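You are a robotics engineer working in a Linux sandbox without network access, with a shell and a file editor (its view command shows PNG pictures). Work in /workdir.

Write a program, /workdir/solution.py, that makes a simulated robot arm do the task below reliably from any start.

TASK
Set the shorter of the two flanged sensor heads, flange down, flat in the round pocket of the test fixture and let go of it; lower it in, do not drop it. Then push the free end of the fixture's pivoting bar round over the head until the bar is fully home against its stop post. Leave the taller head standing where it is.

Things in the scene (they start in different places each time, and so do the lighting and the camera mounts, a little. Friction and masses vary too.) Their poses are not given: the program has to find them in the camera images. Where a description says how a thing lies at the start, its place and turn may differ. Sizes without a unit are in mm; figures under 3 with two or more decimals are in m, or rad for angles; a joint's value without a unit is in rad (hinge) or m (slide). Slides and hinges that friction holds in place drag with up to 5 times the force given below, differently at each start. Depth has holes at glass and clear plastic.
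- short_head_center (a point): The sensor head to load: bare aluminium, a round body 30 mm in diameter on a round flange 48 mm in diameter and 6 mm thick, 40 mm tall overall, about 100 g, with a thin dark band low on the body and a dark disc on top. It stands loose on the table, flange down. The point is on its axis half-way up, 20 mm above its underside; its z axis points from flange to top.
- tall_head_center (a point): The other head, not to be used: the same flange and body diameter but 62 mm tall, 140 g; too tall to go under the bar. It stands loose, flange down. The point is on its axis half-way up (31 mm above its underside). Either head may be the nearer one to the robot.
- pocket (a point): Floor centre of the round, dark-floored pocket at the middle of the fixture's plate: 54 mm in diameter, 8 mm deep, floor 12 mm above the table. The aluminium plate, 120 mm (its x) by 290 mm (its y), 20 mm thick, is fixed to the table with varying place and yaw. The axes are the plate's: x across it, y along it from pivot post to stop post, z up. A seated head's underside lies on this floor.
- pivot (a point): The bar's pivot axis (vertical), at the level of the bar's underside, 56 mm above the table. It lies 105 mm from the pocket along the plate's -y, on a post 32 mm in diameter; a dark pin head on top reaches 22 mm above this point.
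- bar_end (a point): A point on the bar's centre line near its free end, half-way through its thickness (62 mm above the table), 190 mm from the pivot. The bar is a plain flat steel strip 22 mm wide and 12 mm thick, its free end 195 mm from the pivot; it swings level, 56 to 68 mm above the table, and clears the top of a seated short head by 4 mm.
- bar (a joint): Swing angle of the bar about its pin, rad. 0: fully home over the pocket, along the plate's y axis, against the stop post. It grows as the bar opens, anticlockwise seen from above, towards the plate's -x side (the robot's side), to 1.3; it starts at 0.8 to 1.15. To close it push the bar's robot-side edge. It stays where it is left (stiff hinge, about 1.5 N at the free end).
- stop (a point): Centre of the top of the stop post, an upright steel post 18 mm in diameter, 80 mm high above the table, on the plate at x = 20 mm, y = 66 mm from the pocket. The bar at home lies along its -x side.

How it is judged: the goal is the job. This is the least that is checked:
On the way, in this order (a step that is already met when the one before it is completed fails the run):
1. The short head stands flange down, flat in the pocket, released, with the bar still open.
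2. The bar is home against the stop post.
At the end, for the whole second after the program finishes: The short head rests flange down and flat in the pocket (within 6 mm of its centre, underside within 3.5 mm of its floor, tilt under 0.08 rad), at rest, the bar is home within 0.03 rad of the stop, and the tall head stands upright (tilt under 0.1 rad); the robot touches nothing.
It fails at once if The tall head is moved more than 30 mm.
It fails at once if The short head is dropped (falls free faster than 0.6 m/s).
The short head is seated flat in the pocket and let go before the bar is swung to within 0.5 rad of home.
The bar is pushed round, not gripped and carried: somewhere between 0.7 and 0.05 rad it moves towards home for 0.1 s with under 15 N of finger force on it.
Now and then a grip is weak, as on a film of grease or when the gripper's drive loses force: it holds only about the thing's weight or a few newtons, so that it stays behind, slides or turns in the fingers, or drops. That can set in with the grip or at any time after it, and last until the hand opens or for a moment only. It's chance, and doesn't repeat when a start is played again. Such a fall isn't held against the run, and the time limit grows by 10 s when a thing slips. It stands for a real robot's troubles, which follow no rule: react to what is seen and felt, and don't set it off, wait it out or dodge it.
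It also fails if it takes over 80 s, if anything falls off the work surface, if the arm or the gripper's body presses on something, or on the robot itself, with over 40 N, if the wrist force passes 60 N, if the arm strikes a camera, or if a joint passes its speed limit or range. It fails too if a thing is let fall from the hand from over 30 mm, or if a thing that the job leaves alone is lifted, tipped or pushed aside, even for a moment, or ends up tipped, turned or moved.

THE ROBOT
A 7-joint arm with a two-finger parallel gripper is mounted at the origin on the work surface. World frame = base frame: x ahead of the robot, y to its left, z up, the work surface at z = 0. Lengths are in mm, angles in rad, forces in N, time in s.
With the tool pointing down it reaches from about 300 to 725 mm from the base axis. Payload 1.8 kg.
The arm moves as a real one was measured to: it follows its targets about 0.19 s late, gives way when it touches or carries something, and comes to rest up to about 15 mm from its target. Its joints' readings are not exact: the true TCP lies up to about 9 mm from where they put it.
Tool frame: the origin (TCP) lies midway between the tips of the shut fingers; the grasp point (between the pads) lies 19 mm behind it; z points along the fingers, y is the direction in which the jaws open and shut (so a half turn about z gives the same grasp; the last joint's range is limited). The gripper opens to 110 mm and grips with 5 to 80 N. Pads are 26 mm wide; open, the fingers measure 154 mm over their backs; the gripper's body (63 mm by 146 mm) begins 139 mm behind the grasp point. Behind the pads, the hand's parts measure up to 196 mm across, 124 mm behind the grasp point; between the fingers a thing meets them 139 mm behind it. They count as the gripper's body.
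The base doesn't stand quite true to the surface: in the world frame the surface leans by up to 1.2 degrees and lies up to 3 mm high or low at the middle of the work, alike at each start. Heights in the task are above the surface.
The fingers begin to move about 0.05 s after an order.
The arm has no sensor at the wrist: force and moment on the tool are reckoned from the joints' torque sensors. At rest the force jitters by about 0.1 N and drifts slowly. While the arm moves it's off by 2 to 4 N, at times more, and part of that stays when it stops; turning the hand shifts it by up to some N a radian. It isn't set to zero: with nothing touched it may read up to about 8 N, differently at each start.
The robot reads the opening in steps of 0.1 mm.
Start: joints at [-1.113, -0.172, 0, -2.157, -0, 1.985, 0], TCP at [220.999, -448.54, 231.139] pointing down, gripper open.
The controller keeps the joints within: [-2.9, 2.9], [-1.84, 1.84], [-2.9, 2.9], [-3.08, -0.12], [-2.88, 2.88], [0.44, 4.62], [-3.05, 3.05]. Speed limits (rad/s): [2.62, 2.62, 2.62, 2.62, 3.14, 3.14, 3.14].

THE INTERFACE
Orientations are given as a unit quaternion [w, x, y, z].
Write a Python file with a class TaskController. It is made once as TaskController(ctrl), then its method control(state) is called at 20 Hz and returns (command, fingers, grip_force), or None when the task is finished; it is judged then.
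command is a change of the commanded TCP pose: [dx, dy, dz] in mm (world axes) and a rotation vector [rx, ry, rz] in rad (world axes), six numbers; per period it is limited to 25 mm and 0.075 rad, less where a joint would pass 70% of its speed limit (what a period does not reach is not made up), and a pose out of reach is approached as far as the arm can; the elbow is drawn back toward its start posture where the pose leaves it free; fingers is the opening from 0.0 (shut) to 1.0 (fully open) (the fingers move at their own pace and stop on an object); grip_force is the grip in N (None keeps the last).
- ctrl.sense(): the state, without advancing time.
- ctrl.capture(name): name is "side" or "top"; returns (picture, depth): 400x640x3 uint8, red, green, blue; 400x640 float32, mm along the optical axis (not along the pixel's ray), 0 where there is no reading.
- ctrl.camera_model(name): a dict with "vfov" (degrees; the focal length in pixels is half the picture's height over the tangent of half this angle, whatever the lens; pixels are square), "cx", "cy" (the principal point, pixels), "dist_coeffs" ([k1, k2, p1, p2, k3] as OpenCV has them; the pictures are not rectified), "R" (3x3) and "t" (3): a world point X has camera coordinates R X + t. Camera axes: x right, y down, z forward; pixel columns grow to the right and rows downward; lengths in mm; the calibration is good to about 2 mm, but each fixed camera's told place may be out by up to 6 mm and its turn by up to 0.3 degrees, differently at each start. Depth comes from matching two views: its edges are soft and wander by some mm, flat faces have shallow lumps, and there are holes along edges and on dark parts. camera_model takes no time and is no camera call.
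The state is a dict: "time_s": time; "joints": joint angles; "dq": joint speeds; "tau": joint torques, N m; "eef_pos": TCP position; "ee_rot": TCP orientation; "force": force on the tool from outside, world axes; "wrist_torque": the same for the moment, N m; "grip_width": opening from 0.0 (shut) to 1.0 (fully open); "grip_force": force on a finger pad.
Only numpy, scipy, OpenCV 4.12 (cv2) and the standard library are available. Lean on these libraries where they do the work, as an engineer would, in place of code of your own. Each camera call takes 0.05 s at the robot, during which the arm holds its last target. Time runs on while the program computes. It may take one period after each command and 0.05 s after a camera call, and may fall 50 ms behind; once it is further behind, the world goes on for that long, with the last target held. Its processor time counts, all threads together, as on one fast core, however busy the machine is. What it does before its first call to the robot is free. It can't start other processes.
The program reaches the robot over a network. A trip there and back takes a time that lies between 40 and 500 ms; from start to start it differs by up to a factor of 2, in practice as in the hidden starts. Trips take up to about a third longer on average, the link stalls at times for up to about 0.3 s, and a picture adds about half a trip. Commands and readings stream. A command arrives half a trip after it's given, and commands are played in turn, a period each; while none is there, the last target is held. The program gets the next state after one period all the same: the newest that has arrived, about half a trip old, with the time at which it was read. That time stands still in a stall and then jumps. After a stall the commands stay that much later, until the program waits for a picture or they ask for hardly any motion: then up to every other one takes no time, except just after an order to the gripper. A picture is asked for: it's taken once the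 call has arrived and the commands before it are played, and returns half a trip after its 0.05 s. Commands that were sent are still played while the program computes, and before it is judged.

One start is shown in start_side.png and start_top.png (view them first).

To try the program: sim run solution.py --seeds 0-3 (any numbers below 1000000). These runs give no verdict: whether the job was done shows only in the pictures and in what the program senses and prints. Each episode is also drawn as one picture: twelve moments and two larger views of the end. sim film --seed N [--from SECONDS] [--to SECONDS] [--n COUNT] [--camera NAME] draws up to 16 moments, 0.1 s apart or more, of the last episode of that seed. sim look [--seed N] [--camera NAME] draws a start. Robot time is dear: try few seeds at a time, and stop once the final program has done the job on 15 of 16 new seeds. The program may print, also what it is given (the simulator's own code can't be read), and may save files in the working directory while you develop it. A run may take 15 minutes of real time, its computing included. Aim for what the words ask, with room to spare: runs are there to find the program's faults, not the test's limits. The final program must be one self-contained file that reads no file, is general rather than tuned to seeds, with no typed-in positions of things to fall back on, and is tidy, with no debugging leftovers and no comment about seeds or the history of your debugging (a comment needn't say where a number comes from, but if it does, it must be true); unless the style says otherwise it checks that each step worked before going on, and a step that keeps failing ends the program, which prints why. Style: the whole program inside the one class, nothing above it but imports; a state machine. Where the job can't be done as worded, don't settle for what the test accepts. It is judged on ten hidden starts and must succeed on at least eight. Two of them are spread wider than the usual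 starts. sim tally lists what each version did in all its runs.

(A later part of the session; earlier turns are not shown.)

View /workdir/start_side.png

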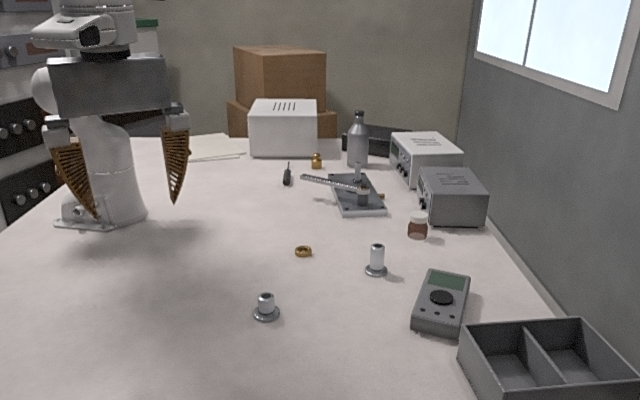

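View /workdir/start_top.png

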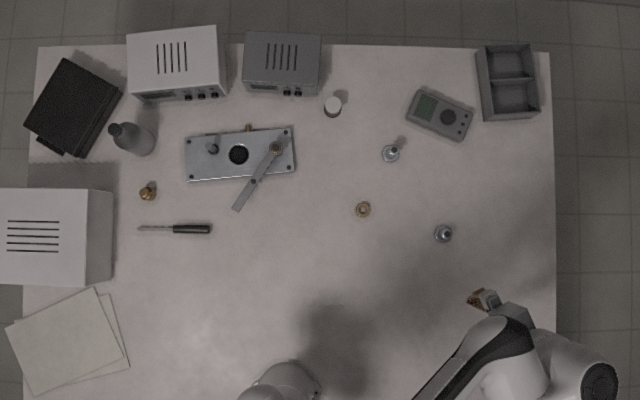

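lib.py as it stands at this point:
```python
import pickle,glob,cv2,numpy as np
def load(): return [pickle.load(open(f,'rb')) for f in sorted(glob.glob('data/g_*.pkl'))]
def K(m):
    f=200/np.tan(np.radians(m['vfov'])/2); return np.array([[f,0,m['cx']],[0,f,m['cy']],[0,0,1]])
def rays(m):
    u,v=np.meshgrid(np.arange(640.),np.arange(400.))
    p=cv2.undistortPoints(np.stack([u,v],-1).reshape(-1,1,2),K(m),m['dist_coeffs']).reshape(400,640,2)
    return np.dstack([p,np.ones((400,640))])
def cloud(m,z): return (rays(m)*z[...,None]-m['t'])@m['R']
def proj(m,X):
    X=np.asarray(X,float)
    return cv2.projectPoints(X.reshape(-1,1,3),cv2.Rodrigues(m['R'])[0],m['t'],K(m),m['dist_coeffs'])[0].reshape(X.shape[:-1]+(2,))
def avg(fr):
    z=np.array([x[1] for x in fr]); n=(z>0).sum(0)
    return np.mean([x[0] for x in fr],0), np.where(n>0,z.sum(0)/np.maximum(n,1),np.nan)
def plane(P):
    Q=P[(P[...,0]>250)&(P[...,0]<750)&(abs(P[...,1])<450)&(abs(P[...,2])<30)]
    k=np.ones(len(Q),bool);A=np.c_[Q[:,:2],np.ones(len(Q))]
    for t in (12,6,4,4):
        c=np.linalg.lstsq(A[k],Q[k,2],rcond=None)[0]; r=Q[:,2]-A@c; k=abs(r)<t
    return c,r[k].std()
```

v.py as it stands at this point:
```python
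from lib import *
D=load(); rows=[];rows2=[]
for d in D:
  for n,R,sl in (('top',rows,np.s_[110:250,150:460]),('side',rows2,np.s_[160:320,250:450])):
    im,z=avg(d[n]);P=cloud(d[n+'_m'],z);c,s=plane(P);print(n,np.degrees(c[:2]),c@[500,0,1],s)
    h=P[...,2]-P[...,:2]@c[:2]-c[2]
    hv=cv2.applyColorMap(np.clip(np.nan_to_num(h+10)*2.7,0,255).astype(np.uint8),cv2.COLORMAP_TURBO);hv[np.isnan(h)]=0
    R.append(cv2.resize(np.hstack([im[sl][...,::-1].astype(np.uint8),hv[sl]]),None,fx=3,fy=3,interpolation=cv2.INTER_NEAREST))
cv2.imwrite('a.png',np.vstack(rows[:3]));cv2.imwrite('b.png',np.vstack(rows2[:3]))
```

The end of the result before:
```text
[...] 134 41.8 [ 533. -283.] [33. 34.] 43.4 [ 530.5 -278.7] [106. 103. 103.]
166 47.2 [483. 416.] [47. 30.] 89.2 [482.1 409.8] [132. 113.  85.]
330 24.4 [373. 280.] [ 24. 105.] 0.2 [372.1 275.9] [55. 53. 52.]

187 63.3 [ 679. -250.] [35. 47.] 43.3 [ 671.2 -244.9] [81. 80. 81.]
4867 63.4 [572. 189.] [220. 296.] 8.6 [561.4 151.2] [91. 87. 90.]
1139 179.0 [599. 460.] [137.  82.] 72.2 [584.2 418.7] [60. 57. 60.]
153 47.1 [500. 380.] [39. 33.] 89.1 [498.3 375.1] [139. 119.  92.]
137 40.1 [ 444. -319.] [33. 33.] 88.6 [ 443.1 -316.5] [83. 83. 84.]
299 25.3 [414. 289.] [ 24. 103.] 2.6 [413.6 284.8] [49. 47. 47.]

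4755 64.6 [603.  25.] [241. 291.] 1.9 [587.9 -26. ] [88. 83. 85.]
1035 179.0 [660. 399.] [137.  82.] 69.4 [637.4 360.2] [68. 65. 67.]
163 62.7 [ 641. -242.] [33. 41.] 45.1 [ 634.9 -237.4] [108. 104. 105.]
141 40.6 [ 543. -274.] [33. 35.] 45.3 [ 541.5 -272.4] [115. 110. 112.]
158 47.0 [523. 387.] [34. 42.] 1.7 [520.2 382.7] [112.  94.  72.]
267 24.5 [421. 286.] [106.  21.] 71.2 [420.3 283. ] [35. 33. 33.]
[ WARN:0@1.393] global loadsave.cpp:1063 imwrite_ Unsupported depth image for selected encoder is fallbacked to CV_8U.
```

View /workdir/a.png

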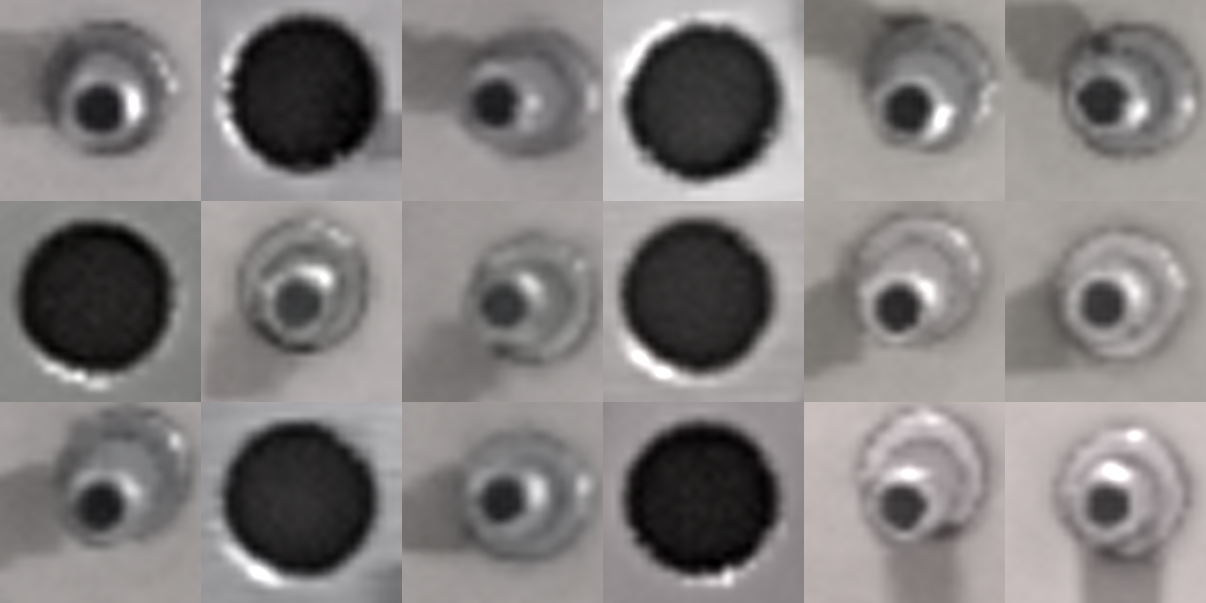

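```bash
cd /workdir; { sed -n '1p;3,$p' lib.py; sed -n '2,/^if __name__/p' p.py | head -n -1; cat <<'E'
from scipy.spatial.transform import Rotation as Rot
def hand(heading,lean): return Rot.from_euler('z',heading)*Rot.from_euler('y',lean)*Rot.from_euler('x',np.pi)
class TaskController:
    def __init__(s,c): s.c=c; s.g=s.run(); s.log=[]; s.pics=[]; s.f=1.
    def control(s,st):
        s.st=st; r=next(s.g,None); s.log.append((st,s.p.copy(),s.r.as_quat()))
        if r is None: pickle.dump((s.log,s.pics,{n:s.c.camera_model(n) for n in('top','side')}),open('data/e1.pkl','wb'))
        return r
    def move(s,p,r,v=250,hold=25):
        p0,r0=s.p.copy(),s.r; dp=np.array(p)-p0; dr=(r*r0.inv()).as_rotvec()
        n=int(max(np.linalg.norm(dp)/v,np.linalg.norm(dr)/.8)*20)+4
        u=(1-np.cos(np.linspace(0,np.pi,n+1)))/2
        for d in np.r_[np.diff(u),np.zeros(hold)]:
            s.p=s.p+d*dp; s.r=Rot.from_rotvec(d*dr)*s.r
            yield np.r_[d*dp,d*dr],s.f,20
    def snap(s): s.pics.append(dict(st=s.st,top=[s.c.capture('top')],side=[s.c.capture('side')]))
    def run(s):
        s.p=s.st['eef_pos'].copy(); s.r=Rot.from_quat(s.st['ee_rot'],scalar_first=True)
        s.snap(); im,P,c,hs,out=scene(s.c.camera_model('top'),s.pics[0]['top'])
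        hd=[o for o in out if o['n']<200 and 35<o['top']<45 and o['xy'][1]<0][0]['xy']
        fx=[o for o in out if 4000<o['n']<7000 and o['top']<80 and abs(o['xy'][1])<200][0]
        pk=P[(im.mean(2)<45)&(hs>6)&(hs<16)&(np.hypot(*(P[...,:2]-fx['xy']).transpose(2,0,1))<140)][:,:2].mean(0)
        print(hd,pk); s.f=.6
        yield from s.move(np.r_[hd,100],hand(-1.3,.3)); s.snap()
        s.f=0
        yield from s.move(np.r_[hd,100],hand(-1.3,.3)); s.snap()
        s.f=.6
        yield from s.move(np.r_[hd,100],hand(0.1,.3)); s.snap()
        yield from s.move(np.r_[hd,100],hand(1.57,.3)); s.snap()
        s.f=0
        yield from s.move(np.r_[hd,100],hand(1.57,.0)); s.snap()
        s.f=.27
        yield from s.move(np.r_[hd,130],hand(1.57,.3),hold=0)
        yield from s.move(np.r_[pk,130],hand(1.57,.3))
        yield from s.move(np.r_[pk,55],hand(1.57,.3)); s.snap()
        for d in ([2,0,0],[2,0,0],[2,0,0],[-2,0,0],[-2,0,0],[-2,0,0],[0,2,0],[0,2,0],[0,-2,0],[0,-2,0],[0,-2,0],[0,-2,0]):
            yield from s.move(s.p+d,s.r,hold=16)
        for d in ([0,0,20],[0,0,-20],[15,0,0],[-15,0,0]):
            yield from s.move(s.p+d,s.r,v=15,hold=16)
        yield from s.move(s.p,s.r,hold=40)
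E
} > e1.py; sim run e1.py --seeds 6
cat > v.py <<'E'
from lib import *
from scipy.spatial.transform import Rotation as Rot
np.set_printoptions(suppress=True,linewidth=200,precision=1)
log,pics,M=pickle.load(open('data/e1.pkl','rb'))
for st,p,q in log[::5]:
    print('%.2f'%st['time_s'],p,st['eef_pos']-p,np.degrees((Rot.from_quat(st['ee_rot'],scalar_first=True)*Rot.from_quat(q).inv()).as_rotvec()),st['force'],round(st['grip_width']*110,1),round(st['grip_force'],1))
R=[]
for n in ('top','side'):
  row=[]
  for d in pics[1:]:
    uv=proj(M[n],d['st']['eef_pos']); im=cv2.getRectSubPix(d[n][0][0],(110,110),tuple(uv.round()-[0,25*(n=='side')]))
    im=cv2.resize(im,None,fx=4,fy=4,interpolation=cv2.INTER_CUBIC); cv2.circle(im,(220,220+100*(n=='side')),2,(0,255,0),-1); row.append(im[...,::-1])
  R+= [np.hstack(row[:3]),np.hstack(row[3:])]
cv2.imwrite('a.png',np.vstack(R))
E
python3 v.py
```

View /workdir/a.png

```text
seed 6: ran (46.25 s, 0.17 s of it while the program computed)
  peaks (forces smoothed over 0.04 s; joint_speed as a share of its limit): {'wrist_N': 2.25, 'joint_speed': 0.31}
  printed:
    [ 575.65222512 -266.91891321] [581.7324181  170.02109195]
seed 6 drawn, picture: /workdir/pics/film_7_6.png
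1 run
0.00 [ 222.  -448.7  231.7] [-0.6 -0.3  0.2] [-0. -0.  0.] [-0.6  3.8  0.3] 109.9 0.0
0.72 [ 243.8 -437.5  223.6] [-22.4 -11.5   8.4] [-1.  -0.4  0.7] [-0.8  3.7  0.3] 84.2 0.0
0.95 [ 293.1 -412.1  205.2] [-65.4 -33.3  25.3] [-3.2 -1.1  2.4] [-3.6  2.6  0.7] 66.2 0.0
1.22 [ 361.2 -377.2  179.9] [-100.7  -47.5   36.6] [-5.  -1.2  4. ] [-0.2  3.4  0.9] 66.1 0.0
1.47 [ 435.8 -338.8  152.1] [-158.7  -77.7   56.7] [-7.6 -2.2  5.5] [-4.9  4.   1.1] 65.9 0.0
1.72 [ 503.8 -303.8  126.7] [-167.5  -82.5   63.3] [-8.8 -3.   5.8] [-2.6  3.6  0.4] 65.9 0.0
1.95 [ 553.2 -278.5  108.4] [-143.9  -69.5   54.6] [-8.3 -3.   5.5] [-0.9  3.6  0.5] 65.9 0.0
2.22 [ 575.  -267.2  100.2] [-92.2 -42.3  33.8] [-5.8 -2.2  3.8] [-1.3  3.2  1.6] 65.9 0.0
2.44 [ 575.7 -266.9  100. ] [-43.2 -17.7  14. ] [-3.3 -1.3  2.3] [-1.2  2.7  0.9] 65.9 0.0
2.72 [ 575.7 -266.9  100. ] [-7.2 -1.4 -1.5] [-1.5 -0.7  1.2] [-1.3  3.8  2.8] 65.9 0.0
2.97 [ 575.7 -266.9  100. ] [-0.5 -1.8 -3.8] [-1.1 -0.6  0.9] [0.  3.5 1.1] 65.9 0.0
3.22 [ 575.7 -266.9  100. ] [-0.4 -3.8 -2. ] [-1.1 -0.6  0.6] [-0.   3.8  1.3] 65.9 0.0
3.47 [ 575.7 -266.9  100. ] [-0.  -3.2 -2.3] [-1.1 -0.5  0.5] [0.4 3.2 0.7] 65.9 0.0
4.34 [ 575.7 -266.9  100. ] [ 0.3 -3.1 -2.6] [-1.1 -0.4  0.2] [0.1 3.2 0.3] 65.9 0.0
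4.60 [ 575.7 -266.9  100. ] [ 0.3 -3.2 -2.7] [-1.1 -0.4  0.1] [-0.1  2.7  0.4] 3.6 0.0
4.86 [ 575.7 -266.9  100. ] [ 0.3 -3.1 -2.8] [-1.1 -0.4  0. ] [-0.3  2.9  0.2] 0.4 0.0
5.11 [ 575.7 -266.9  100. ] [ 0.4 -3.1 -2.8] [-1.1 -0.3 -0.1] [-0.7  2.9  0.2] 0.4 0.0
5.35 [ 575.7 -266.9  100. ] [ 0.5 -3.1 -2.9] [-1.2 -0.3 -0.1] [-1.1  2.9  0.4] 0.4 0.0
5.61 [ 575.7 -266.9  100. ] [ 0.6 -3.1 -2.9] [-1.2 -0.3 -0.2] [-1.1  2.8  0.8] 0.4 0.0
6.28 [ 575.7 -266.9  100. ] [ 0.6 -3.1 -3. ] [-1.2 -0.3 -3.5] [-0.8  3.1  0.6] 7.2 0.0
6.53 [ 575.7 -266.9  100. ] [-0.1 -1.3 -1.6] [ -0.9  -0.4 -11.4] [-2.9  2.4 -0.3] 65.1 0.0
6.77 [ 575.7 -266.9  100. ] [0.1 3.8 1.5] [  0.1  -0.7 -19.4] [-1.1  3.9  0.1] 65.9 0.0
7.03 [ 575.7 -266.9  100. ] [-1.   4.4  1.6] [  0.1  -0.7 -23.4] [-3.4  3.5  2.1] 65.9 0.0
7.28 [ 575.7 -266.9  100. ] [0.2 5.1 0.4] [  0.1  -0.8 -23.6] [-2.6  3.3  1.9] 65.9 0.0
7.53 [ 575.7 -266.9  100. ] [ 2.7  4.9 -1.1] [  0.1  -1.  -20.6] [-4.1  2.9  1.6] 65.9 0.0
7.78 [ 575.7 -266.9  100. ] [ 4.4  4.8 -1.2] [  0.2  -0.8 -14.6] [-5.9  3.6  1. ] 65.9 0.0
8.03 [ 575.7 -266.9  100. ] [ 5.9  5.2 -0.8] [ 0.5 -0.3 -6.9] [-6.3  2.6  1.4] 65.9 0.0
8.28 [ 575.7 -266.9  100. ] [ 5.3  6.9 -2.2] [ 1.   0.2 -2.1] [-6.   2.7  1.4] 65.9 0.0
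8.53 [ 575.7 -266.9  100. ] [ 4.   3.7 -2. ] [ 0.6  0.4 -1.1] [-5.9  3.8  1.5] 65.9 0.0
8.78 [ 575.7 -266.9  100. ] [ 3.1  0.4 -1.5] [ 0.   0.6 -0.8] [-6.   4.5  1.8] 65.9 0.0
9.03 [ 575.7 -266.9  100. ] [ 2.6 -1.7 -1.3] [-0.4  0.8 -0.6] [-5.4  4.7  1.7] 65.9 0.0
9.28 [ 575.7 -266.9  100. ] [ 2.4 -2.3 -1.2] [-0.6  0.8 -0.7] [-5.4  3.7  1.1] 65.9 0.0
9.97 [ 575.7 -266.9  100. ] [ 2.3 -2.6 -1.1] [-0.6  0.8 -5.1] [-5.1  3.6  1. ] 65.9 0.0
10.22 [ 575.7 -266.9  100. ] [ 3.3 -2.4 -1.5] [ -0.5   0.6 -13.7] [-5.4  2.6  2.2] 65.9 0.0
10.46 [ 575.7 -266.9  100. ] [ 7.3  2.4 -3.1] [  0.6   0.3 -22. ] [-6.7  2.   1.5] 65.9 0.0
10.71 [ 575.7 -266.9  100. ] [10.3  1.9 -4.1] [  0.7   0.1 -26.8] [-8.1  1.   2.7] 65.9 0.0
10.95 [ 575.7 -266.9  100. ] [12.5  0.2 -4.8] [  0.5  -0.  -28.2] [-8.7  0.6  0.9] 65.9 0.0
11.22 [ 575.7 -266.9  100. ] [13.4 -0.2 -5. ] [  0.5  -0.1 -23.8] [-5.7 -0.8  2. ] 65.9 0.0
11.47 [ 575.7 -266.9  100. ] [12.1  1.  -4.7] [  0.4   0.  -17.1] [-6.1 -0.4  2. ] 65.9 0.0
11.72 [ 575.7 -266.9  100. ] [ 8.9  1.6 -4.4] [ 0.5  0.2 -8.2] [-5.5 -1.4  2.4] 65.9 0.0
11.96 [ 575.7 -266.9  100. ] [ 5.6  2.9 -3.9] [ 0.6  0.4 -2.6] [-5.5 -2.6  0.5] 65.9 0.0
12.22 [ 575.7 -266.9  100. ] [ 3.9  3.1 -3.3] [ 0.6  0.5 -1.4] [-6.4 -2.8  0.5] 65.9 0.0
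12.47 [ 575.7 -266.9  100. ] [ 3.3  1.  -3.4] [ 0.4  0.5 -1.2] [-6.  -2.8  2.5] 65.9 0.0
12.72 [ 575.7 -266.9  100. ] [ 3.4  0.7 -3.3] [ 0.3  0.6 -1.1] [-5.4 -3.   2. ] 65.9 0.0
12.97 [ 575.7 -266.9  100. ] [ 3.5  0.  -3.1] [-0.2  0.6 -1.1] [-5.3 -2.4  1.4] 65.9 0.0
13.75 [ 575.7 -266.9  100. ] [ 3.3 -1.3 -2.8] [-10.    0.8  -0.9] [-4.6 -2.6  0.9] 43.2 0.0
14.00 [ 575.7 -266.9  100. ] [ 1.6  5.3 -5.5] [-12.3   0.4  -0.5] [-4.9 -1.6 -0.3] 0.4 0.0
14.24 [ 575.7 -266.9  100. ] [-5.5 -5.9  1.7] [-3.9 -0.2 -0.8] [-6.2 -3.1  0.7] 0.4 0.0
14.49 [ 575.7 -266.9  100. ] [-2.8 -9.2  1.6] [-1.7 -0.5 -0.7] [-6.4 -2.7  1.7] 0.4 0.0
14.59 [ 575.7 -266.9  100. ] [-1.  -5.1 -0. ] [-1.5 -0.5 -0.5] [-6.8 -2.   1.1] 0.4 0.0
15.00 [ 575.7 -266.9  100. ] [ 0.3 -2.6 -0.5] [-1.3 -0.6 -0.4] [-6.  -2.8  1.7] 0.4 0.0
15.25 [ 575.7 -266.9  100. ] [ 0.4 -2.5 -0.5] [-1.3 -0.6 -0.4] [-5.8 -3.   1.8] 0.4 0.0
16.15 [ 575.7 -266.9  112.9] [  0.6  -2.  -13.4] [ 6.2 -0.7 -0.4] [-5.5 -2.4  1.3] 5.2 0.0
16.40 [ 575.7 -266.9  129.4] [  1.6  -1.6 -28.5] [14.1 -0.1  0.1] [-5.9 -4.  -0.5] 29.5 0.0
16.65 [ 575.8 -255.1  130. ] [  7.9 -10.  -12. ] [4.9 0.9 0.3] [-4.9 -2.5  0.9] 29.7 0.0
16.91 [ 576.5 -209.2  130. ] [  6.2 -43.6  -2.5] [1.3 0.9 0.3] [-5.1 -3.3  0.3] 29.7 0.0
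17.05 [ 577.5 -136.2  130. ] [   3.1 -110.    -2.9] [1.  0.9 0.1] [-4.8 -4.5  1.1] 29.7 0.0
17.40 [578.7 -48.4 130. ] [   8.1 -140.3   -5. ] [1.  0.2 0.5] [-5.5 -3.5  2.1] 29.7 0.0
17.66 [579.9  39.3 130. ] [  10.3 -171.9   -6. ] [ 1.2 -0.4  0.4] [-4.7 -4.6  1. ] 29.7 0.0
17.91 [580.9 112.3 130. ] [   6.7 -147.6   -6.9] [ 1.4 -0.3  0.8] [-4.7 -2.   0.9] 29.7 0.0
18.16 [581.6 158.2 130. ] [  -2.7 -107.5   -1.6] [ 1.  -0.5  1.1] [-7.  -3.9  1. ] 29.7 0.0
18.40 [581.7 170.  130. ] [ -3.8 -54.1   2.4] [ 0.7 -0.8  1.2] [-4.5 -1.6  2.2] 29.7 0.0
18.66 [581.7 170.  130. ] [-1.4 -9.4  0.5] [ 0.5 -0.9  1.3] [-5.9 -2.2  0.9] 29.7 0.0
18.91 [581.7 170.  130. ] [ 2.2  1.7 -1.2] [ 0.3 -0.9  1.3] [-5.8 -3.1  0.2] 29.7 0.0
19.16 [581.7 170.  130. ] [ 4.5 -2.4 -1. ] [ 0.  -1.1  0.8] [-5.  -1.1  1.2] 29.7 0.0
19.40 [581.7 170.  130. ] [ 4.3 -2.2 -1. ] [-0.  -1.1  0.6] [-4.7 -1.3  1.5] 29.7 0.0
19.66 [581.7 170.  128.2] [ 3.9 -1.9  0.8] [-0.1 -1.1  0.4] [-4.4 -2.   1.5] 29.7 0.0
19.90 [581.7 170.   80.9] [ 3.8 -2.1 48. ] [-0.2 -1.1  0.2] [-4.5 -1.9  2.3] 29.7 0.0
20.15 [581.7 170.   55. ] [ 3.1 -2.6 72.3] [-0.3 -1.   0.1] [-4.5 -0.7  3.8] 29.7 0.0
20.40 [581.7 170.   55. ] [ 1.8 -2.2 36.8] [-0.3 -0.1  0.5] [-6.4 -0.9  2.7] 29.7 0.0
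20.66 [581.7 170.   55. ] [-1.5 -3.4 -3.3] [-0.5  1.   0.5] [-5.2 -2.4  0.3] 29.7 0.0
20.90 [581.7 170.   55. ] [-0.5 -3.7 -3.2] [-0.7  0.8  0.6] [-5.8 -2.4  1. ] 29.7 0.0
21.16 [581.7 170.   55. ] [ 0.2 -4.3 -2.6] [-0.9  0.6  0.6] [-5.7 -2.6  0.4] 29.7 0.0
21.40 [582. 170.  55.] [ 0.2 -4.5 -2.5] [-0.9  0.6  0.5] [-5.6 -2.8  0.9] 29.7 0.0
22.27 [583.7 170.   55. ] [-1.4 -4.5 -2.2] [-1.   0.5  0.3] [-5.8 -2.6  1. ] 29.7 0.0
22.52 [583.7 170.   55. ] [-0.8 -4.9 -1.8] [-1.   0.4  0.1] [-6.6 -2.4  0.3] 29.7 0.0
22.77 [583.7 170.   55. ] [-0.7 -4.9 -1.6] [-1.   0.3  0. ] [-6.8 -2.  -0.4] 29.7 0.0
23.02 [584. 170.  55.] [-1.  -4.8 -1.5] [-1.   0.3 -0.1] [-6.9 -2.1  0. ] 29.7 0.0
23.27 [585.7 170.   55. ] [-2.7 -4.8 -1.4] [-1.   0.3 -0.1] [-6.9 -2.3  0.4] 29.7 0.0
23.52 [585.7 170.   55. ] [-1.7 -5.  -0.6] [-1.   0.2 -0.3] [-7.1 -2.8  0.2] 29.7 0.0
23.77 [585.7 170.   55. ] [-1.4 -5.  -0.3] [-1.   0.1 -0.4] [-7.  -2.7  0.7] 29.7 0.0
24.02 [586. 170.  55.] [-1.8 -4.9 -0.2] [-1.   0.1 -0.4] [-6.5 -2.8  0.3] 29.7 0.0
24.27 [587.7 170.   55. ] [-3.6 -5.  -0.1] [-1.   0.1 -0.5] [-6.6 -3.   0.3] 29.7 0.0
24.52 [587.7 170.   55. ] [-2.6 -5.1  0.7] [-1.  -0.  -0.6] [-6.4 -3.5  0.3] 29.7 0.0
24.77 [587.7 170.   55. ] [-2.2 -5.2  1. ] [-1.  -0.  -0.6] [-6.4 -3.6  0.3] 29.7 0.0
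25.02 [587.4 170.   55. ] [-2. -5.  1.] [-1.  -0.  -0.6] [-6.4 -3.7  0.7] 29.7 0.0
25.27 [585.7 170.   55. ] [-0.3 -5.   1.1] [-1.  -0.  -0.6] [-6.3 -3.6  0.9] 29.7 0.0
25.52 [585.7 170.   55. ] [-0.5 -4.5  1.1] [-1.  -0.  -0.6] [-6.  -3.3  0.8] 29.7 0.0
25.77 [585.7 170.   55. ] [-0.6 -4.3  1.2] [-1.  -0.  -0.6] [-5.6 -3.1  0.8] 29.7 0.0
26.01 [585.4 170.   55. ] [-0.3 -4.4  1.2] [-1.  -0.  -0.6] [-5.6 -3.   0.6] 29.7 0.0
26.27 [583.7 170.   55. ] [ 1.4 -4.4  1.3] [-1.  -0.  -0.6] [-5.5 -3.2  0.7] 29.7 0.0
26.52 [583.7 170.   55. ] [ 1.3 -3.9  1.3] [-1.  -0.  -0.6] [-5.7 -3.2  0.7] 29.7 0.0
26.77 [583.7 170.   55. ] [ 1.2 -3.7  1.3] [-1.  -0.1 -0.6] [-5.5 -3.   0.8] 29.7 0.0
27.02 [583.4 170.   55. ] [ 1.5 -3.8  1.3] [-1.  -0.1 -0.6] [-5.7 -3.1  1.1] 29.7 0.0
27.27 [581.7 170.   55. ] [ 3.2 -3.8  1.4] [-1.  -0.1 -0.6] [-5.7 -3.2  1.1] 29.7 0.0
27.51 [581.7 170.   55. ] [ 3.1 -3.4  1.4] [-1.  -0.1 -0.6] [-5.4 -3.1  0.9] 29.7 0.0
27.77 [581.7 170.   55. ] [ 3.  -3.   1.4] [-1.  -0.1 -0.5] [-5.6 -3.   1.4] 29.7 0.0
28.02 [581.7 170.3  55. ] [ 3.  -3.5  1.5] [-1.  -0.1 -0.6] [-5.5 -3.   1.3] 29.7 0.0
28.27 [581.7 172.   55. ] [ 3.  -5.2  1.5] [-1.  -0.1 -0.6] [-5.8 -2.9  1.3] 29.7 0.0
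28.52 [581.7 172.   55. ] [ 2.6 -3.8  1.4] [-1.  -0.1 -0.5] [-5.3 -3.   0.4] 29.7 0.0
28.77 [581.7 172.   55. ] [ 2.3 -3.1  1.4] [-1.  -0.1 -0.4] [-5.2 -3.8  0.3] 29.7 0.0
29.02 [581.7 172.3  55. ] [ 2.4 -3.7  1.4] [-1.  -0.1 -0.5] [-5.5 -3.8  0.1] 29.7 0.0
29.27 [581.7 174.   55. ] [ 2.4 -5.4  1.4] [-1.  -0.1 -0.5] [-5.6 -4.2  0.3] 29.7 0.0
29.52 [581.7 174.   55. ] [ 2.  -4.1  1.4] [-1.  -0.  -0.4] [-5.3 -3.8  0.1] 29.7 0.0
29.77 [581.7 174.   55. ] [ 1.7 -3.3  1.3] [-0.9 -0.  -0.3] [-4.6 -3.7  0.2] 29.7 0.0
30.02 [581.7 173.7  55. ] [ 1.8 -3.3  1.3] [-1.  -0.  -0.4] [-5.  -3.2  0.7] 29.7 0.0
30.27 [581.7 172.   55. ] [ 1.8 -1.6  1.4] [-1.  -0.  -0.4] [-5.2 -3.3  0.7] 29.7 0.0
30.52 [581.7 172.   55. ] [ 2.2 -2.8  1.5] [-1.  -0.1 -0.5] [-5.4 -2.2  1.2] 29.7 0.0
30.77 [581.7 172.   55. ] [ 2.4 -3.4  1.5] [-1.  -0.1 -0.5] [-5.6 -2.2  1.1] 29.7 0.0
31.02 [581.7 171.7  55. ] [ 2.4 -3.1  1.5] [-1.  -0.1 -0.5] [-5.7 -1.9  1.1] 29.7 0.0
31.27 [581.7 170.   55. ] [ 2.4 -1.4  1.5] [-1.  -0.1 -0.5] [-5.7 -2.   1.1] 29.7 0.0
31.51 [581.7 170.   55. ] [ 2.7 -2.4  1.6] [-1.  -0.1 -0.6] [-6.6 -2.   0.9] 29.7 0.0
31.77 [581.7 170.   55. ] [ 2.9 -3.   1.7] [-1.1 -0.1 -0.6] [-6.8 -1.9  0.4] 29.7 0.0
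32.02 [581.7 169.7  55. ] [ 2.9 -2.6  1.7] [-1.1 -0.1 -0.6] [-7.  -1.9  0.3] 29.7 0.0
32.27 [581.7 168.   55. ] [ 2.9 -0.9  1.7] [-1.1 -0.1 -0.6] [-7.1 -1.8  0.6] 29.7 0.0
32.52 [581.7 168.   55. ] [ 3.3 -2.1  1.8] [-1.1 -0.1 -0.6] [-6.8 -1.1  1.2] 29.7 0.0
32.77 [581.7 168.   55. ] [ 3.4 -2.6  1.8] [-1.1 -0.1 -0.6] [-7.  -1.2  1.1] 29.7 0.0
33.02 [581.7 167.7  55. ] [ 3.4 -2.3  1.8] [-1.1 -0.1 -0.6] [-7.1 -1.1  1.1] 29.7 0.0
33.27 [581.7 166.   55. ] [ 3.4 -0.6  1.8] [-1.1 -0.1 -0.6] [-7.1 -1.1  1. ] 29.7 0.0
33.52 [581.7 166.   55. ] [ 3.4 -1.8  1.6] [-1.2 -0.  -0.6] [-6.1 -1.7  1.9] 29.7 0.0
33.77 [581.7 166.   55. ] [ 3.4 -2.4  1.5] [-1.2 -0.  -0.7] [-6.4 -1.6  2.1] 29.7 0.0
34.01 [581.7 166.   55.1] [ 3.3 -2.4  1.4] [-1.2 -0.  -0.7] [-6.3 -1.8  2.4] 29.7 0.0
34.27 [581.7 166.   56.9] [ 3.3 -2.4 -0.4] [-1.2 -0.  -0.7] [-6.2 -1.8  2.4] 29.7 0.0
34.52 [581.7 166.   60.9] [ 3.3 -2.4 -4.4] [-1.2 -0.  -0.6] [-6.1 -1.8  2.5] 29.7 0.0
34.77 [581.7 166.   66. ] [ 3.4 -2.3 -9.3] [-1.2 -0.  -0.6] [-6.7 -2.   1.6] 29.7 0.0
35.02 [581.7 166.   70.9] [  4.8  -1.6 -10.8] [-1.  -0.3 -0.5] [-6.8 -3.2  0.6] 29.7 0.0
35.27 [581.7 166.   74.1] [ 6.9 -0.4 -8.8] [-0.8 -0.7 -0.4] [-6.8 -2.2 -0.1] 29.7 0.0
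35.52 [581.7 166.   75. ] [ 8.3  0.4 -6. ] [-0.6 -1.  -0.3] [-6.3 -1.1 -0.5] 29.7 0.0
35.77 [581.7 166.   75. ] [ 9.   0.7 -4.2] [-0.5 -1.1 -0.3] [-5.8 -2.5 -0.1] 29.7 0.0
36.02 [581.7 166.   75. ] [ 9.1  0.7 -4. ] [-0.5 -1.1 -0.3] [-5.9 -2.3 -0.2] 29.7 0.0
36.27 [581.7 166.   75. ] [ 9.1  0.7 -4. ] [-0.5 -1.1 -0.3] [-6.  -2.1 -0.1] 29.7 0.0
36.52 [581.7 166.   73.7] [ 9.1  0.7 -2.7] [-0.5 -1.1 -0.3] [-6.1 -2.2 -0.2] 29.7 0.0
36.77 [581.7 166.   70. ] [9.1 0.8 1. ] [-0.5 -1.1 -0.3] [-5.8 -2.3 -0.3] 29.7 0.0
37.01 [581.7 166.   65. ] [9.1 0.7 5.9] [-0.5 -1.1 -0.3] [-5.8 -2.4  0. ] 29.7 0.0
37.27 [581.7 166.   60. ] [ 7.  -0.2  9.1] [-0.6 -0.9 -0.3] [-5.4 -2.5 -0.1] 29.7 0.0
37.52 [581.7 166.   56.3] [ 3.8 -1.8  9.8] [-0.8 -0.5 -0.3] [-5.9 -3.   1.3] 29.7 0.0
37.77 [581.7 166.   55. ] [ 1.9 -2.8  7.4] [-1.  -0.2 -0.3] [-6.2 -3.   1.1] 29.7 0.0
38.01 [581.7 166.   55. ] [ 0.9 -3.3  5. ] [-1.1  0.  -0.3] [-4.6 -2.9  1.8] 29.7 0.0
38.27 [581.7 166.   55. ] [ 0.8 -3.3  4.5] [-1.1  0.1 -0.3] [-4.5 -2.8  1.6] 29.7 0.0
38.52 [581.7 166.   55. ] [ 0.8 -3.4  4.5] [-1.1  0.1 -0.3] [-4.7 -2.8  1.9] 29.7 0.0
38.77 [582.7 166.   55. ] [-0.2 -3.3  4.5] [-1.1  0.1 -0.3] [-4.6 -2.8  2. ] 29.7 0.0
39.02 [586.4 166.   55. ] [-3.8 -3.3  4.5] [-1.1  0.1 -0.3] [-4.7 -2.8  2. ] 29.7 0.0
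39.27 [591.2 166.   55. ] [-8.4 -3.4  4.4] [-1.1  0.  -0.3] [-5.5 -2.6  1.8] 29.7 0.0
39.52 [595.2 166.   55. ] [-11.1  -4.5   3.9] [-1.1 -0.  -0.4] [-7.  -2.7  1.8] 29.7 0.0
39.77 [596.7 166.   55. ] [-8.2 -4.1  3.8] [-1.1 -0.2 -0.4] [-7.6 -2.9  1.5] 29.7 0.0
40.02 [596.7 166.   55. ] [-4.3 -3.5  3.3] [-1.  -0.4 -0.4] [-6.6 -3.   1. ] 29.7 0.0
40.26 [596.7 166.   55. ] [-3.3 -3.3  2.9] [-1.  -0.4 -0.4] [-6.8 -2.4  1.7] 29.7 0.0
40.52 [596.7 166.   55. ] [-3.2 -3.2  2.9] [-1.  -0.4 -0.4] [-7.  -2.2  1.7] 29.7 0.0
40.75 [595.7 166.   55. ] [-2.2 -3.2  2.9] [-1.  -0.4 -0.4] [-7.  -2.2  1.5] 29.7 0.0
41.02 [592.1 166.   55. ] [ 1.4 -3.2  2.9] [-1.  -0.4 -0.4] [-7.1 -2.2  1.4] 29.7 0.0
41.27 [587.3 166.   55. ] [ 6.2 -3.2  2.9] [-1.  -0.4 -0.4] [-7.  -2.4  1.6] 29.7 0.0
41.51 [583.3 166.   55. ] [10.2 -3.2  2.9] [-1.  -0.4 -0.4] [-7.  -2.4  1.5] 29.7 0.0
41.77 [581.7 166.   55. ] [10.  -4.   1.5] [-1.1 -0.2 -0.4] [-5.4 -1.6  1.4] 29.7 0.0
42.02 [581.7 166.   55. ] [ 7.1 -4.2 -0.7] [-1.2  0.1 -0.3] [-5.9 -2.2  0.7] 29.7 0.0
42.27 [581.7 166.   55. ] [ 6.4 -4.  -1.2] [-1.2  0.1 -0.3] [-5.9 -1.7  1.4] 29.7 0.0
42.51 [581.7 166.   55. ] [ 6.4 -4.1 -1.2] [-1.2  0.1 -0.3] [-5.8 -1.6  1.3] 29.7 0.0
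42.77 [581.7 166.   55. ] [ 6.3 -4.1 -1.2] [-1.2  0.1 -0.3] [-5.7 -1.8  1.3] 29.7 0.0
43.02 [581.7 166.   55. ] [ 6.4 -4.1 -1.2] [-1.2  0.1 -0.3] [-5.7 -1.7  1.5] 29.7 0.0
43.27 [581.7 166.   55. ] [ 6.4 -4.  -1.2] [-1.2  0.1 -0.3] [-5.7 -1.7  1.4] 29.7 0.0
43.52 [581.7 166.   55. ] [ 6.3 -4.  -1.2] [-1.2  0.1 -0.3] [-5.6 -1.8  1.4] 29.7 0.0
43.77 [581.7 166.   55. ] [ 6.4 -4.  -1.2] [-1.2  0.1 -0.3] [-5.5 -1.8  1.4] 29.7 0.0
44.02 [581.7 166.   55. ] [ 6.4 -4.1 -1.2] [-1.2  0.1 -0.3] [-5.6 -1.7  1.5] 29.7 0.0
44.26 [581.7 166.   55. ] [ 6.4 -4.  -1.2] [-1.2  0.1 -0.3] [-5.5 -1.7  1.3] 29.7 0.0
44.52 [581.7 166.   55. ] [ 6.4 -4.1 -1.2] [-1.2  0.1 -0.3] [-5.7 -1.7  1.2] 29.7 0.0
44.77 [581.7 166.   55. ] [ 6.4 -4.1 -1.2] [-1.2  0.1 -0.3] [-5.4 -1.8  1.4] 29.7 0.0
```

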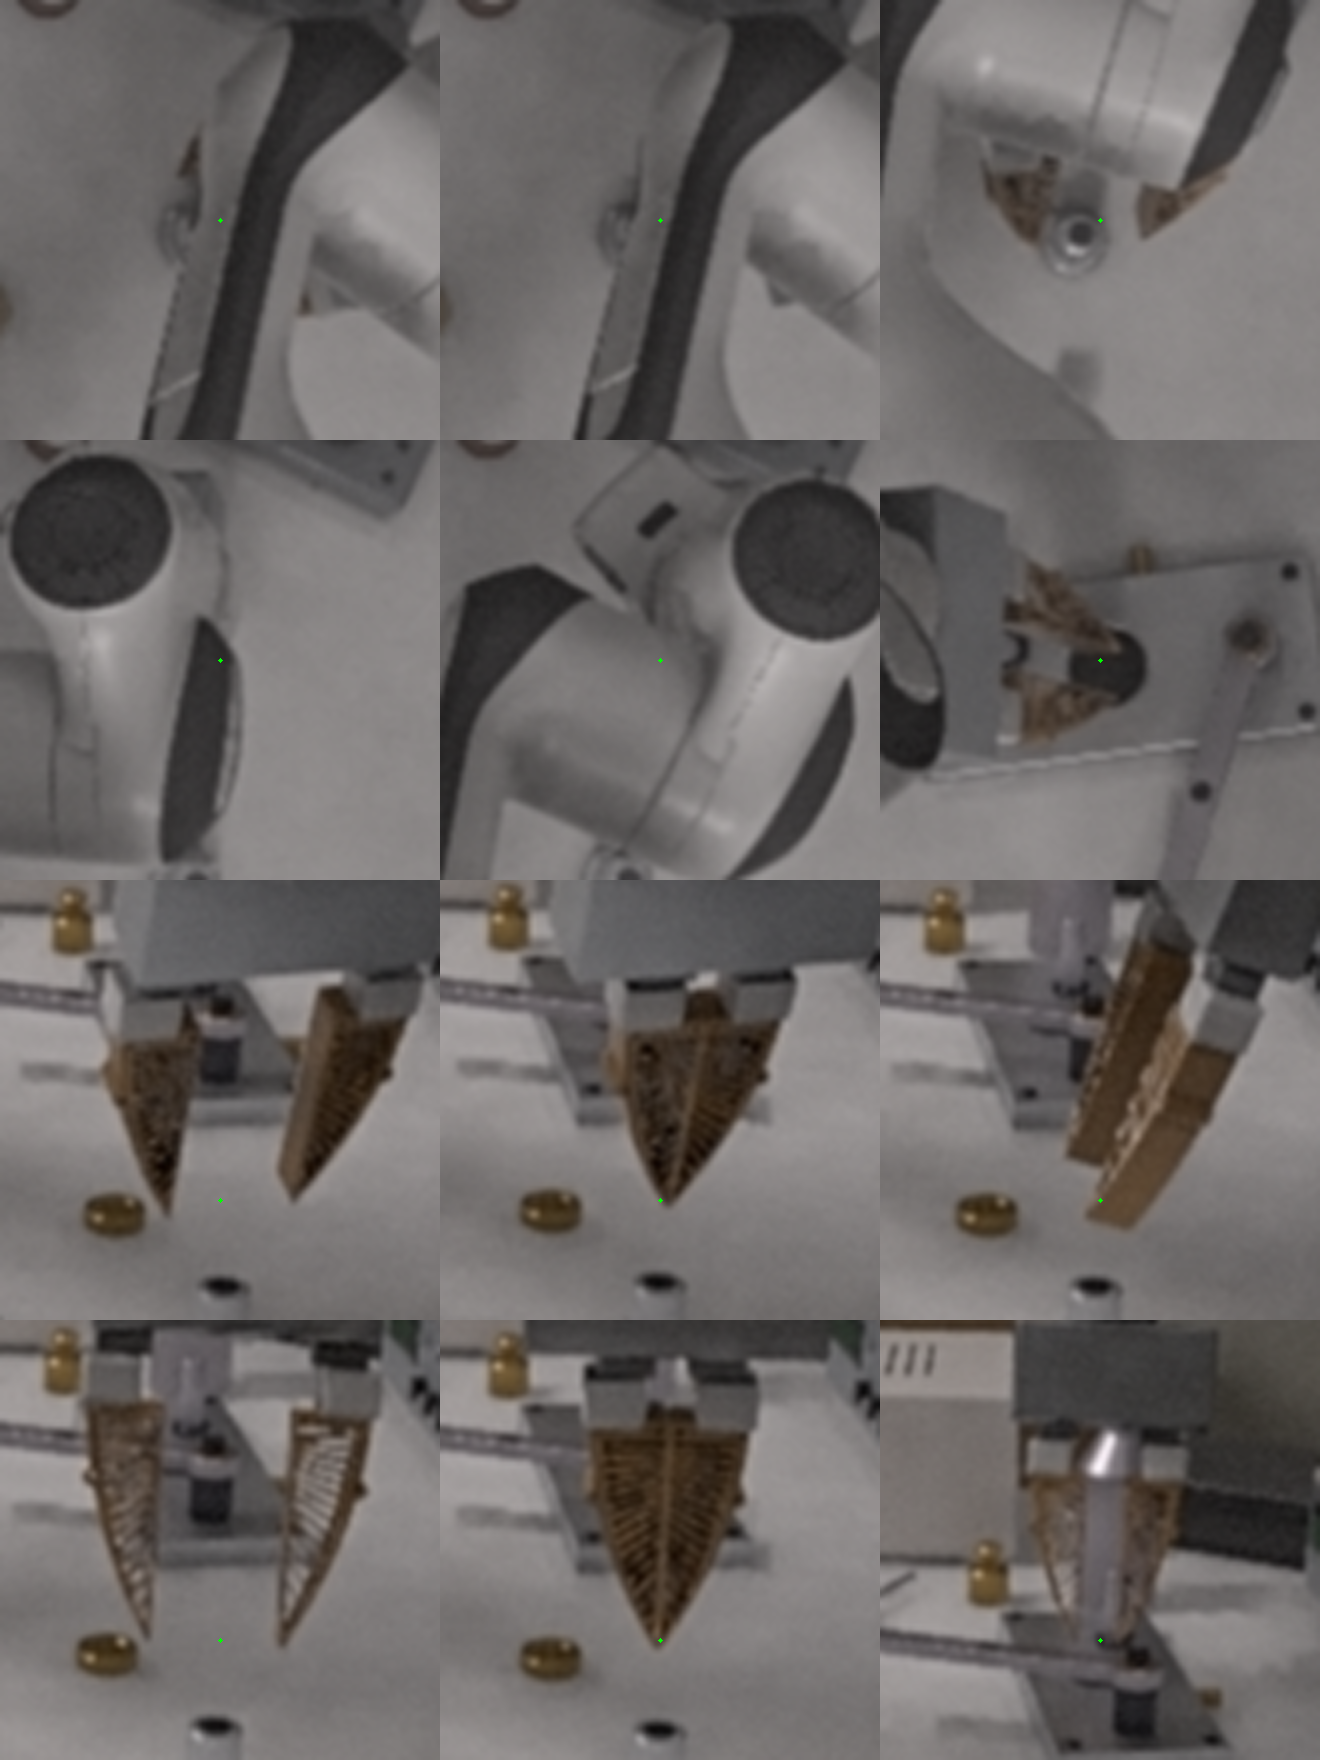

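```bash
cd /workdir; cat > kin.py <<'E'
import numpy as np
from scipy.spatial.transform import Rotation as Rot
DH=[(0,333,0),(0,0,-1),(0,316,1),(82.5,0,1),(-82.5,384,-1),(0,0,1),(88,0,1)]
def fk(q):
    T=np.eye(4);out=[]
    for (a,d,al),t in zip(DH,q):
        ca,sa=np.cos(al*np.pi/2),np.sin(al*np.pi/2);c,s=np.cos(t),np.sin(t)
        T=T@np.array([[c,-s,0,a],[s*ca,c*ca,-sa,-d*sa],[s*sa,c*sa,ca,d*ca],[0,0,0,1]]);out.append(T)
    return np.array(out)
def jac(q,p):
    T=fk(q);z=T[:,:3,2];return np.r_[np.cross(z,p-T[:,:3,3]).T,z.T]
E
cat > v.py <<'E'
from lib import *
from kin import *
np.set_printoptions(suppress=True,linewidth=200,precision=1)
log,pics,M=pickle.load(open('data/e1.pkl','rb'))
for st,p,q in log[::200]:
    T=fk(st['joints'])[-1];print(T[:3,:3].T@(st['eef_pos']-T[:3,3]),np.degrees((Rot.from_matrix(T[:3,:3]).inv()*Rot.from_quat(st['ee_rot'],scalar_first=True)).as_rotvec()))
for i in list(range(335,660,10))+list(range(660,len(log)-25,3)):
    st,p,q=log[i];p,q=log[i-8][1:]
    e=np.r_[p-st['eef_pos'],(Rot.from_quat(q)*Rot.from_quat(st['ee_rot'],scalar_first=True).inv()).as_rotvec()]
    J=jac(st['joints'],st['eef_pos'])
    print('%.2f'%st['time_s'],np.linalg.pinv(J)@e*1e3,(st['joints']-log[i-3][0]['joints'])/.15*1e3)
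print(st['joints']);print(J[:3]);print(np.linalg.svd(J)[2][-1]*10)
E
python3 v.py
```

```text
[ -0.   -0.  348.3] [ 0. -0.  0.]
[  0.   -0.  348.3] [-0.  0.  0.]
[  0.   -0.  348.3] [0. 0. 0.]
[  0.   -0.  348.3] [0. 0. 0.]
[  0.   -0.  348.3] [0. 0. 0.]
19.90 [ -0.8   7.4   3.3  17.8  14.3 -25.6  -8.8] [ 56.7  -0.  -63.    1.4  20.1  -0.   -0. ]
20.40 [ -0.1  36.1  -2.1 -23.7  -3.1  56.7  24.7] [  89.6  327.7 -124.8 -124.5    0.3  370.7   19.6]
20.90 [  0.4 -13.4   1.1 -12.2   4.9  13.6  12.2] [ 44.5  -8.7 -44.1   1.6  -0.    6.3   0. ]
21.40 [ -2.1 -13.1   3.  -12.6  10.1  14.1   6.8] [ 34.9  -0.  -38.6   0.1  14.8   3.2   0. ]
22.52 [-3.5 -8.9  4.1 -7.4 10.8 12.7 -1.4] [ 19.3  -0.  -27.    5.8  12.3   0.    0.1]
23.02 [-4.4 -8.1  4.6 -6.9 10.9 13.2 -5.2] [ 22.9   0.  -24.6   0.1  10.8   1.6   0.2]
23.52 [ -5.2  -3.7   5.2  -2.2  11.3  11.6 -10. ] [ 12.9  -0.  -19.6   9.6   9.3   0.    0. ]
24.02 [ -5.8  -2.8   5.5  -1.9  11.4  12.1 -12.6] [ 14.4  -0.1 -15.    0.    6.8   0.    0. ]
24.52 [ -6.4   1.6   6.    2.9  11.7  10.7 -16.2] [  6.8   0.  -12.9  10.3   6.9  -0.   -1.3]
25.02 [ -6.6   2.5   6.    3.2  11.6  10.8 -16.7] [ 9.8 -0.1 -9.8  0.   5.2  0.1 -2.5]
25.52 [ -6.4  -1.8   6.   -3.8  11.2  13.4 -15.4] [11.6 -0.1 -7.1  0.1  2.8 -0.  -0.1]
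26.01 [ -6.6  -2.5   6.1  -5.   11.3  14.1 -16. ] [ 4.7 -0.  -5.8  0.2  2.6 -0.  -0.4]
26.52 [ -6.3  -6.8   6.  -11.9  10.9  16.4 -14.6] [ 9.2 -0.1 -4.4 -0.1  1.4 -0.1  0.1]
27.02 [ -6.5  -7.5   6.  -13.2  10.9  17.  -14.9] [ 2.9  0.1 -4.  -0.   1.8  0.  -0. ]
27.51 [ -6.1 -11.8   6.  -20.1  10.5  19.2 -13.5] [ 6.3  0.1 -2.1  0.   0.4  0.1  0.2]
28.02 [ -6.3 -12.5   6.  -21.3  10.6  19.7 -13.6] [ 1.5 -0.1 -2.6  0.1  0.9  0.1  0.1]
28.52 [ -5.7 -10.5   5.8 -18.   10.6  18.  -12.2] [10.7  0.1  0.   0.1  4.4  0.   0.1]
29.02 [ -5.8 -10.2   5.7 -17.5  10.6  17.7 -12.1] [ 0.2  0.1 -2.3  0.   0.7 -0.  -0.1]
29.52 [ -5.3  -8.1   5.6 -14.2  10.7  15.9 -10.7] [11.  -0.2  0.  -0.2  4.6  0.   0. ]
30.02 [ -5.4  -7.8   5.4 -13.6  10.7  15.6 -10.7] [-0.  -0.  -1.8  0.   0.5  0.1 -0.1]
30.52 [ -6.3  -9.7   5.5 -17.   10.6  17.7 -12.9] [ -0.   -0.1 -10.2   0.2   0.    0.    0.1]
31.02 [ -6.2 -10.1   5.8 -17.6  10.8  18.1 -13.3] [-0.1 -0.  -0.2 -0.1 -0.2  0.1  0. ]
31.51 [ -7.1 -12.    5.8 -20.9  10.7  20.1 -15.3] [ 0.1 -0.1 -9.1  0.   0.   0.1 -0.8]
32.02 [ -7.  -12.4   6.1 -21.5  10.8  20.5 -15.5] [ 0.   0.1  0.2  0.1 -0.1 -0.1 -0. ]
32.52 [ -7.7 -14.3   5.9 -24.8  10.9  22.5 -16.2] [ -0.1   0.1 -10.   -0.2  -0.1   0.   -8.6]
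33.02 [ -7.6 -14.6   6.  -25.4  11.   22.9 -16. ] [ 0.1 -0.  -0.1 -0.  -0.1  0.   0.2]
33.52 [ -8.3 -16.5   5.8 -27.8  11.   24.9 -16.7] [ 0.  -0.  -9.5 -4.8  0.1  0.  -7.7]
34.01 [ -8.2 -16.8   6.  -28.   11.1  25.3 -16.6] [ 0.   0.1 -0.1 -0.1  0.2 -0.1  0.1]
34.52 [ -8.2 -17.5   6.  -27.7  11.2  24.4 -16.8] [ 0.2  0.   0.1  0.1 -0.   0.  -0.7]
35.02 [ -7.5 -22.1   6.  -23.8  12.8  10.1 -18.5] [ -0.1 -26.9  -0.   -0.    0.1  -0.   -7.8]
35.52 [ -6.7 -20.4   5.9 -18.   15.   -8.4 -19.7] [ -0.  -22.6   0.1   0.2   0.1  -0.1  -6.4]
36.02 [ -6.5 -20.7   5.9 -16.3  15.6 -13.5 -20.3] [ 0.  -0.  -0.1  0.1 -0.1 -0.2  0. ]
36.52 [ -6.4 -20.7   5.9 -16.3  15.6 -13.5 -20.3] [-0.1  0.  -0.   0.3  0.1 -0.1 -0. ]
36.77 [ -6.5 -20.4   5.9 -16.4  15.5 -13.1 -20.2] [-0.  -0.1  0.  -0.   0.2  0.1  0.1]
36.92 [ -6.5 -18.9   5.8 -17.1  15.3 -10.9 -19.6] [-0.1  0.1  0.1 -0.1 -0.  -0.2 -0. ]
37.08 [ -6.6 -16.2   5.7 -17.8  15.   -7.1 -18.5] [ 0.1 -0.  -0.1 -3.8  0.   0.  -0.1]
37.22 [ -6.7 -12.5   5.6 -16.7  14.5  -2.  -17.1] [ -0.   -0.2   0.1 -17.6  -0.2   0.1   0.3]
37.37 [ -6.8  -8.2   5.4 -14.5  13.9   3.9 -15.5] [  0.1   0.1  -0.1 -26.9   0.1   0.   -0.1]
37.52 [ -6.9  -4.7   5.2 -12.7  13.3  10.  -13.8] [ -0.    6.1   0.  -23.6   0.   -0.1  -0.1]
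37.67 [ -7.   -3.2   5.1 -13.1  12.8  15.6 -12.3] [ 0.  18.1 -0.1 -8.2 -0.   0.1 -0. ]
37.83 [ -7.1  -3.5   4.9 -14.3  12.3  20.3 -10.9] [-0.  25.   0.1 -1.  -0.1 -0.2 -0.1]
37.98 [ -7.2  -3.6   4.9 -15.2  12.   23.6 -10. ] [-0.1 17.3  0.1  0.   0.1  0.2  0. ]
38.12 [ -7.2  -3.5   4.8 -15.6  11.8  24.8  -9.6] [-0.   7.2 -0.2 -0.1  0.   1.8  0.1]
38.27 [ -7.2  -3.5   4.8 -15.6  11.9  24.9  -9.6] [ 0.   0.3  0.1  0.1 -0.1  0.4 -0.1]
38.42 [ -7.2  -3.5   4.8 -15.6  11.8  24.8  -9.6] [-0.  -0.  -0.1  0.   0.1  0.4  0.1]
38.58 [ -7.2  -3.5   4.8 -15.6  11.8  24.8  -9.6] [ 0.1  0.1 -0.1 -0.1  0.   0.  -0.1]
38.73 [ -7.2  -3.5   4.8 -15.6  11.9  24.8  -9.6] [ 0.  -0.1  0.2  0.2 -0.1 -0.   0.1]
38.87 [ -7.2  -3.5   4.8 -15.6  11.8  24.8  -9.6] [-0.1  0.1 -0.  -0.1  0.  -0.1  0.1]
39.02 [ -7.2  -3.3   4.8 -15.4  11.9  24.7  -9.7] [-0.1  0.2 -0.   0.1  0.   0.3 -0.1]
39.17 [ -7.7  -1.    4.7 -11.6  12.3  23.4 -10.8] [ 0.1  0.1 -0.3 -0.1 -0.   1.7  0. ]
39.32 [ -8.6   3.5   4.8  -3.9  13.3  20.3 -13.1] [ 0.   2.9 -4.6 -0.1  0.1  5.7  0. ]
39.48 [ -9.4   8.9   5.4   5.7  14.8  16.2 -16.4] [ -0.1   9.2 -10.1   5.2   0.    6.7   0. ]
39.61 [-10.5  12.8   5.8  12.4  16.1  12.8 -19.9] [ 0.  23.5 -9.7 33.6  2.1  0.  -0.7]
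39.77 [-11.1  13.7   6.1  14.2  16.9   9.5 -21.7] [  0.1  42.1 -11.3  62.4   7.3  -0.  -11.9]
39.92 [-11.4  13.2   6.2  14.5  17.3   6.8 -22.4] [ -1.6  41.3  -7.8  57.7   7.3  -0.1 -13.9]
40.08 [-11.4  12.6   6.3  14.6  17.4   5.1 -22.8] [-3.  26.9 -3.2 34.9  4.   0.1 -8.3]
40.22 [-11.4  11.6   6.3  13.8  17.4   4.8 -22.8] [-0.3 11.  -1.  12.6  1.7  0.  -2.4]
40.38 [-11.4  11.3   6.2  13.4  17.2   4.8 -22.7] [-0.1  2.2  0.1  2.7  1.  -0.1 -0.5]
40.52 [-11.3  11.3   6.2  13.3  17.2   4.8 -22.6] [-0.1 -0.  -0.2  0.6  0.5  0.  -0.5]
40.67 [-11.3  11.3   6.2  13.3  17.1   4.8 -22.6] [ 0.  -0.1  0.   0.1  0.5 -0.  -0.4]
40.75 [-11.3  11.3   6.2  13.2  17.1   4.8 -22.6] [-0.   0.1 -0.2  0.   0.2  0.1 -0.2]
40.97 [-11.2  11.3   6.2  13.2  17.    4.8 -22.5] [-0.  -0.1 -0.3  0.1  0.6 -0.  -0.4]
41.12 [-10.9   9.8   6.2  10.9  16.8   5.5 -21.9] [-0.1  0.   0.1 -0.1 -0.  -0.   0. ]
41.27 [ -9.9   5.6   6.4   4.3  16.    7.5 -20. ] [ 0.2  0.1 -0.1 -0.  -0.1 -0.1  0. ]
41.42 [ -8.4  -0.7   6.6  -5.6  14.9  10.5 -17.1] [-0.1  0.   0.1  0.1  0.1  0.  -0.1]
41.58 [ -6.7  -8.1   6.8 -17.   13.6  14.1 -13.8] [ 0.1 -0.1 -0.1 -1.8  0.2  0.1 -0. ]
41.72 [ -5.  -15.5   7.  -26.4  12.3  17.6 -10.5] [  0.2  -0.1   0.1 -15.1  -0.1  -0.    0.1]
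41.88 [ -3.9 -21.7   6.8 -32.3  11.4  20.6  -7.8] [  4.5   0.2   0.  -26.2  -0.1  -0.1  -0.2]
42.02 [ -3.6 -25.8   6.5 -36.   10.9  22.7  -6.1] [  7.8  -0.   -0.  -18.7   0.   -0.    0.1]
42.17 [ -3.6 -27.3   6.2 -37.1  10.8  23.4  -5.5] [ 4.4  0.  -0.1 -7.8  0.1 -0.1  0.1]
42.32 [ -3.7 -27.3   6.2 -37.   10.8  23.4  -5.5] [ 0.4  0.1  0.1 -0.6 -0.   0.1 -0.1]
42.48 [ -3.7 -27.3   6.2 -37.   10.8  23.4  -5.5] [ 0.1 -0.2 -0.  -0.   0.1 -0.  -0. ]
42.62 [ -3.7 -27.3   6.2 -37.   10.8  23.4  -5.5] [-0.   0.1  0.1  0.1 -0.1 -0.   0.1]
42.77 [ -3.7 -27.3   6.2 -37.   10.8  23.4  -5.5] [-0.  -0.1 -0.  -0.1 -0.   0.1 -0.1]
42.92 [ -3.7 -27.3   6.2 -37.   10.8  23.4  -5.5] [ 0.1  0.1 -0.1  0.1 -0.   0.2 -0. ]
43.07 [ -3.7 -27.3   6.2 -37.   10.8  23.4  -5.5] [-0.  -0.1  0.   0.   0.  -0.1  0.1]
43.23 [ -3.7 -27.3   6.2 -37.   10.8  23.4  -5.5] [-0.2 -0.   0.   0.  -0.  -0.1 -0. ]
43.38 [ -3.7 -27.3   6.2 -37.   10.8  23.4  -5.5] [ 0.2  0.1 -0.1 -0.   0.  -0.   0. ]
43.52 [ -3.7 -27.3   6.2 -37.   10.8  23.4  -5.5] [ 0.   0.1  0.2 -0.2  0.1  0.1 -0. ]
[ 0.5  0.5 -0.1 -1.8 -0.3  2.1 -1. ]
[[-162.  -244.8 -204.8  478.6 -138.1  293.     0. ]
 [ 588.1 -134.3  635.5  227.   203.3  206.6    0. ]
 [   0.  -593.5  -62.7  389.5  -67.1   22.7   -0. ]]
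[-6.1 -0.2  6.8  0.2 -3.4 -0.7  2.1]
```

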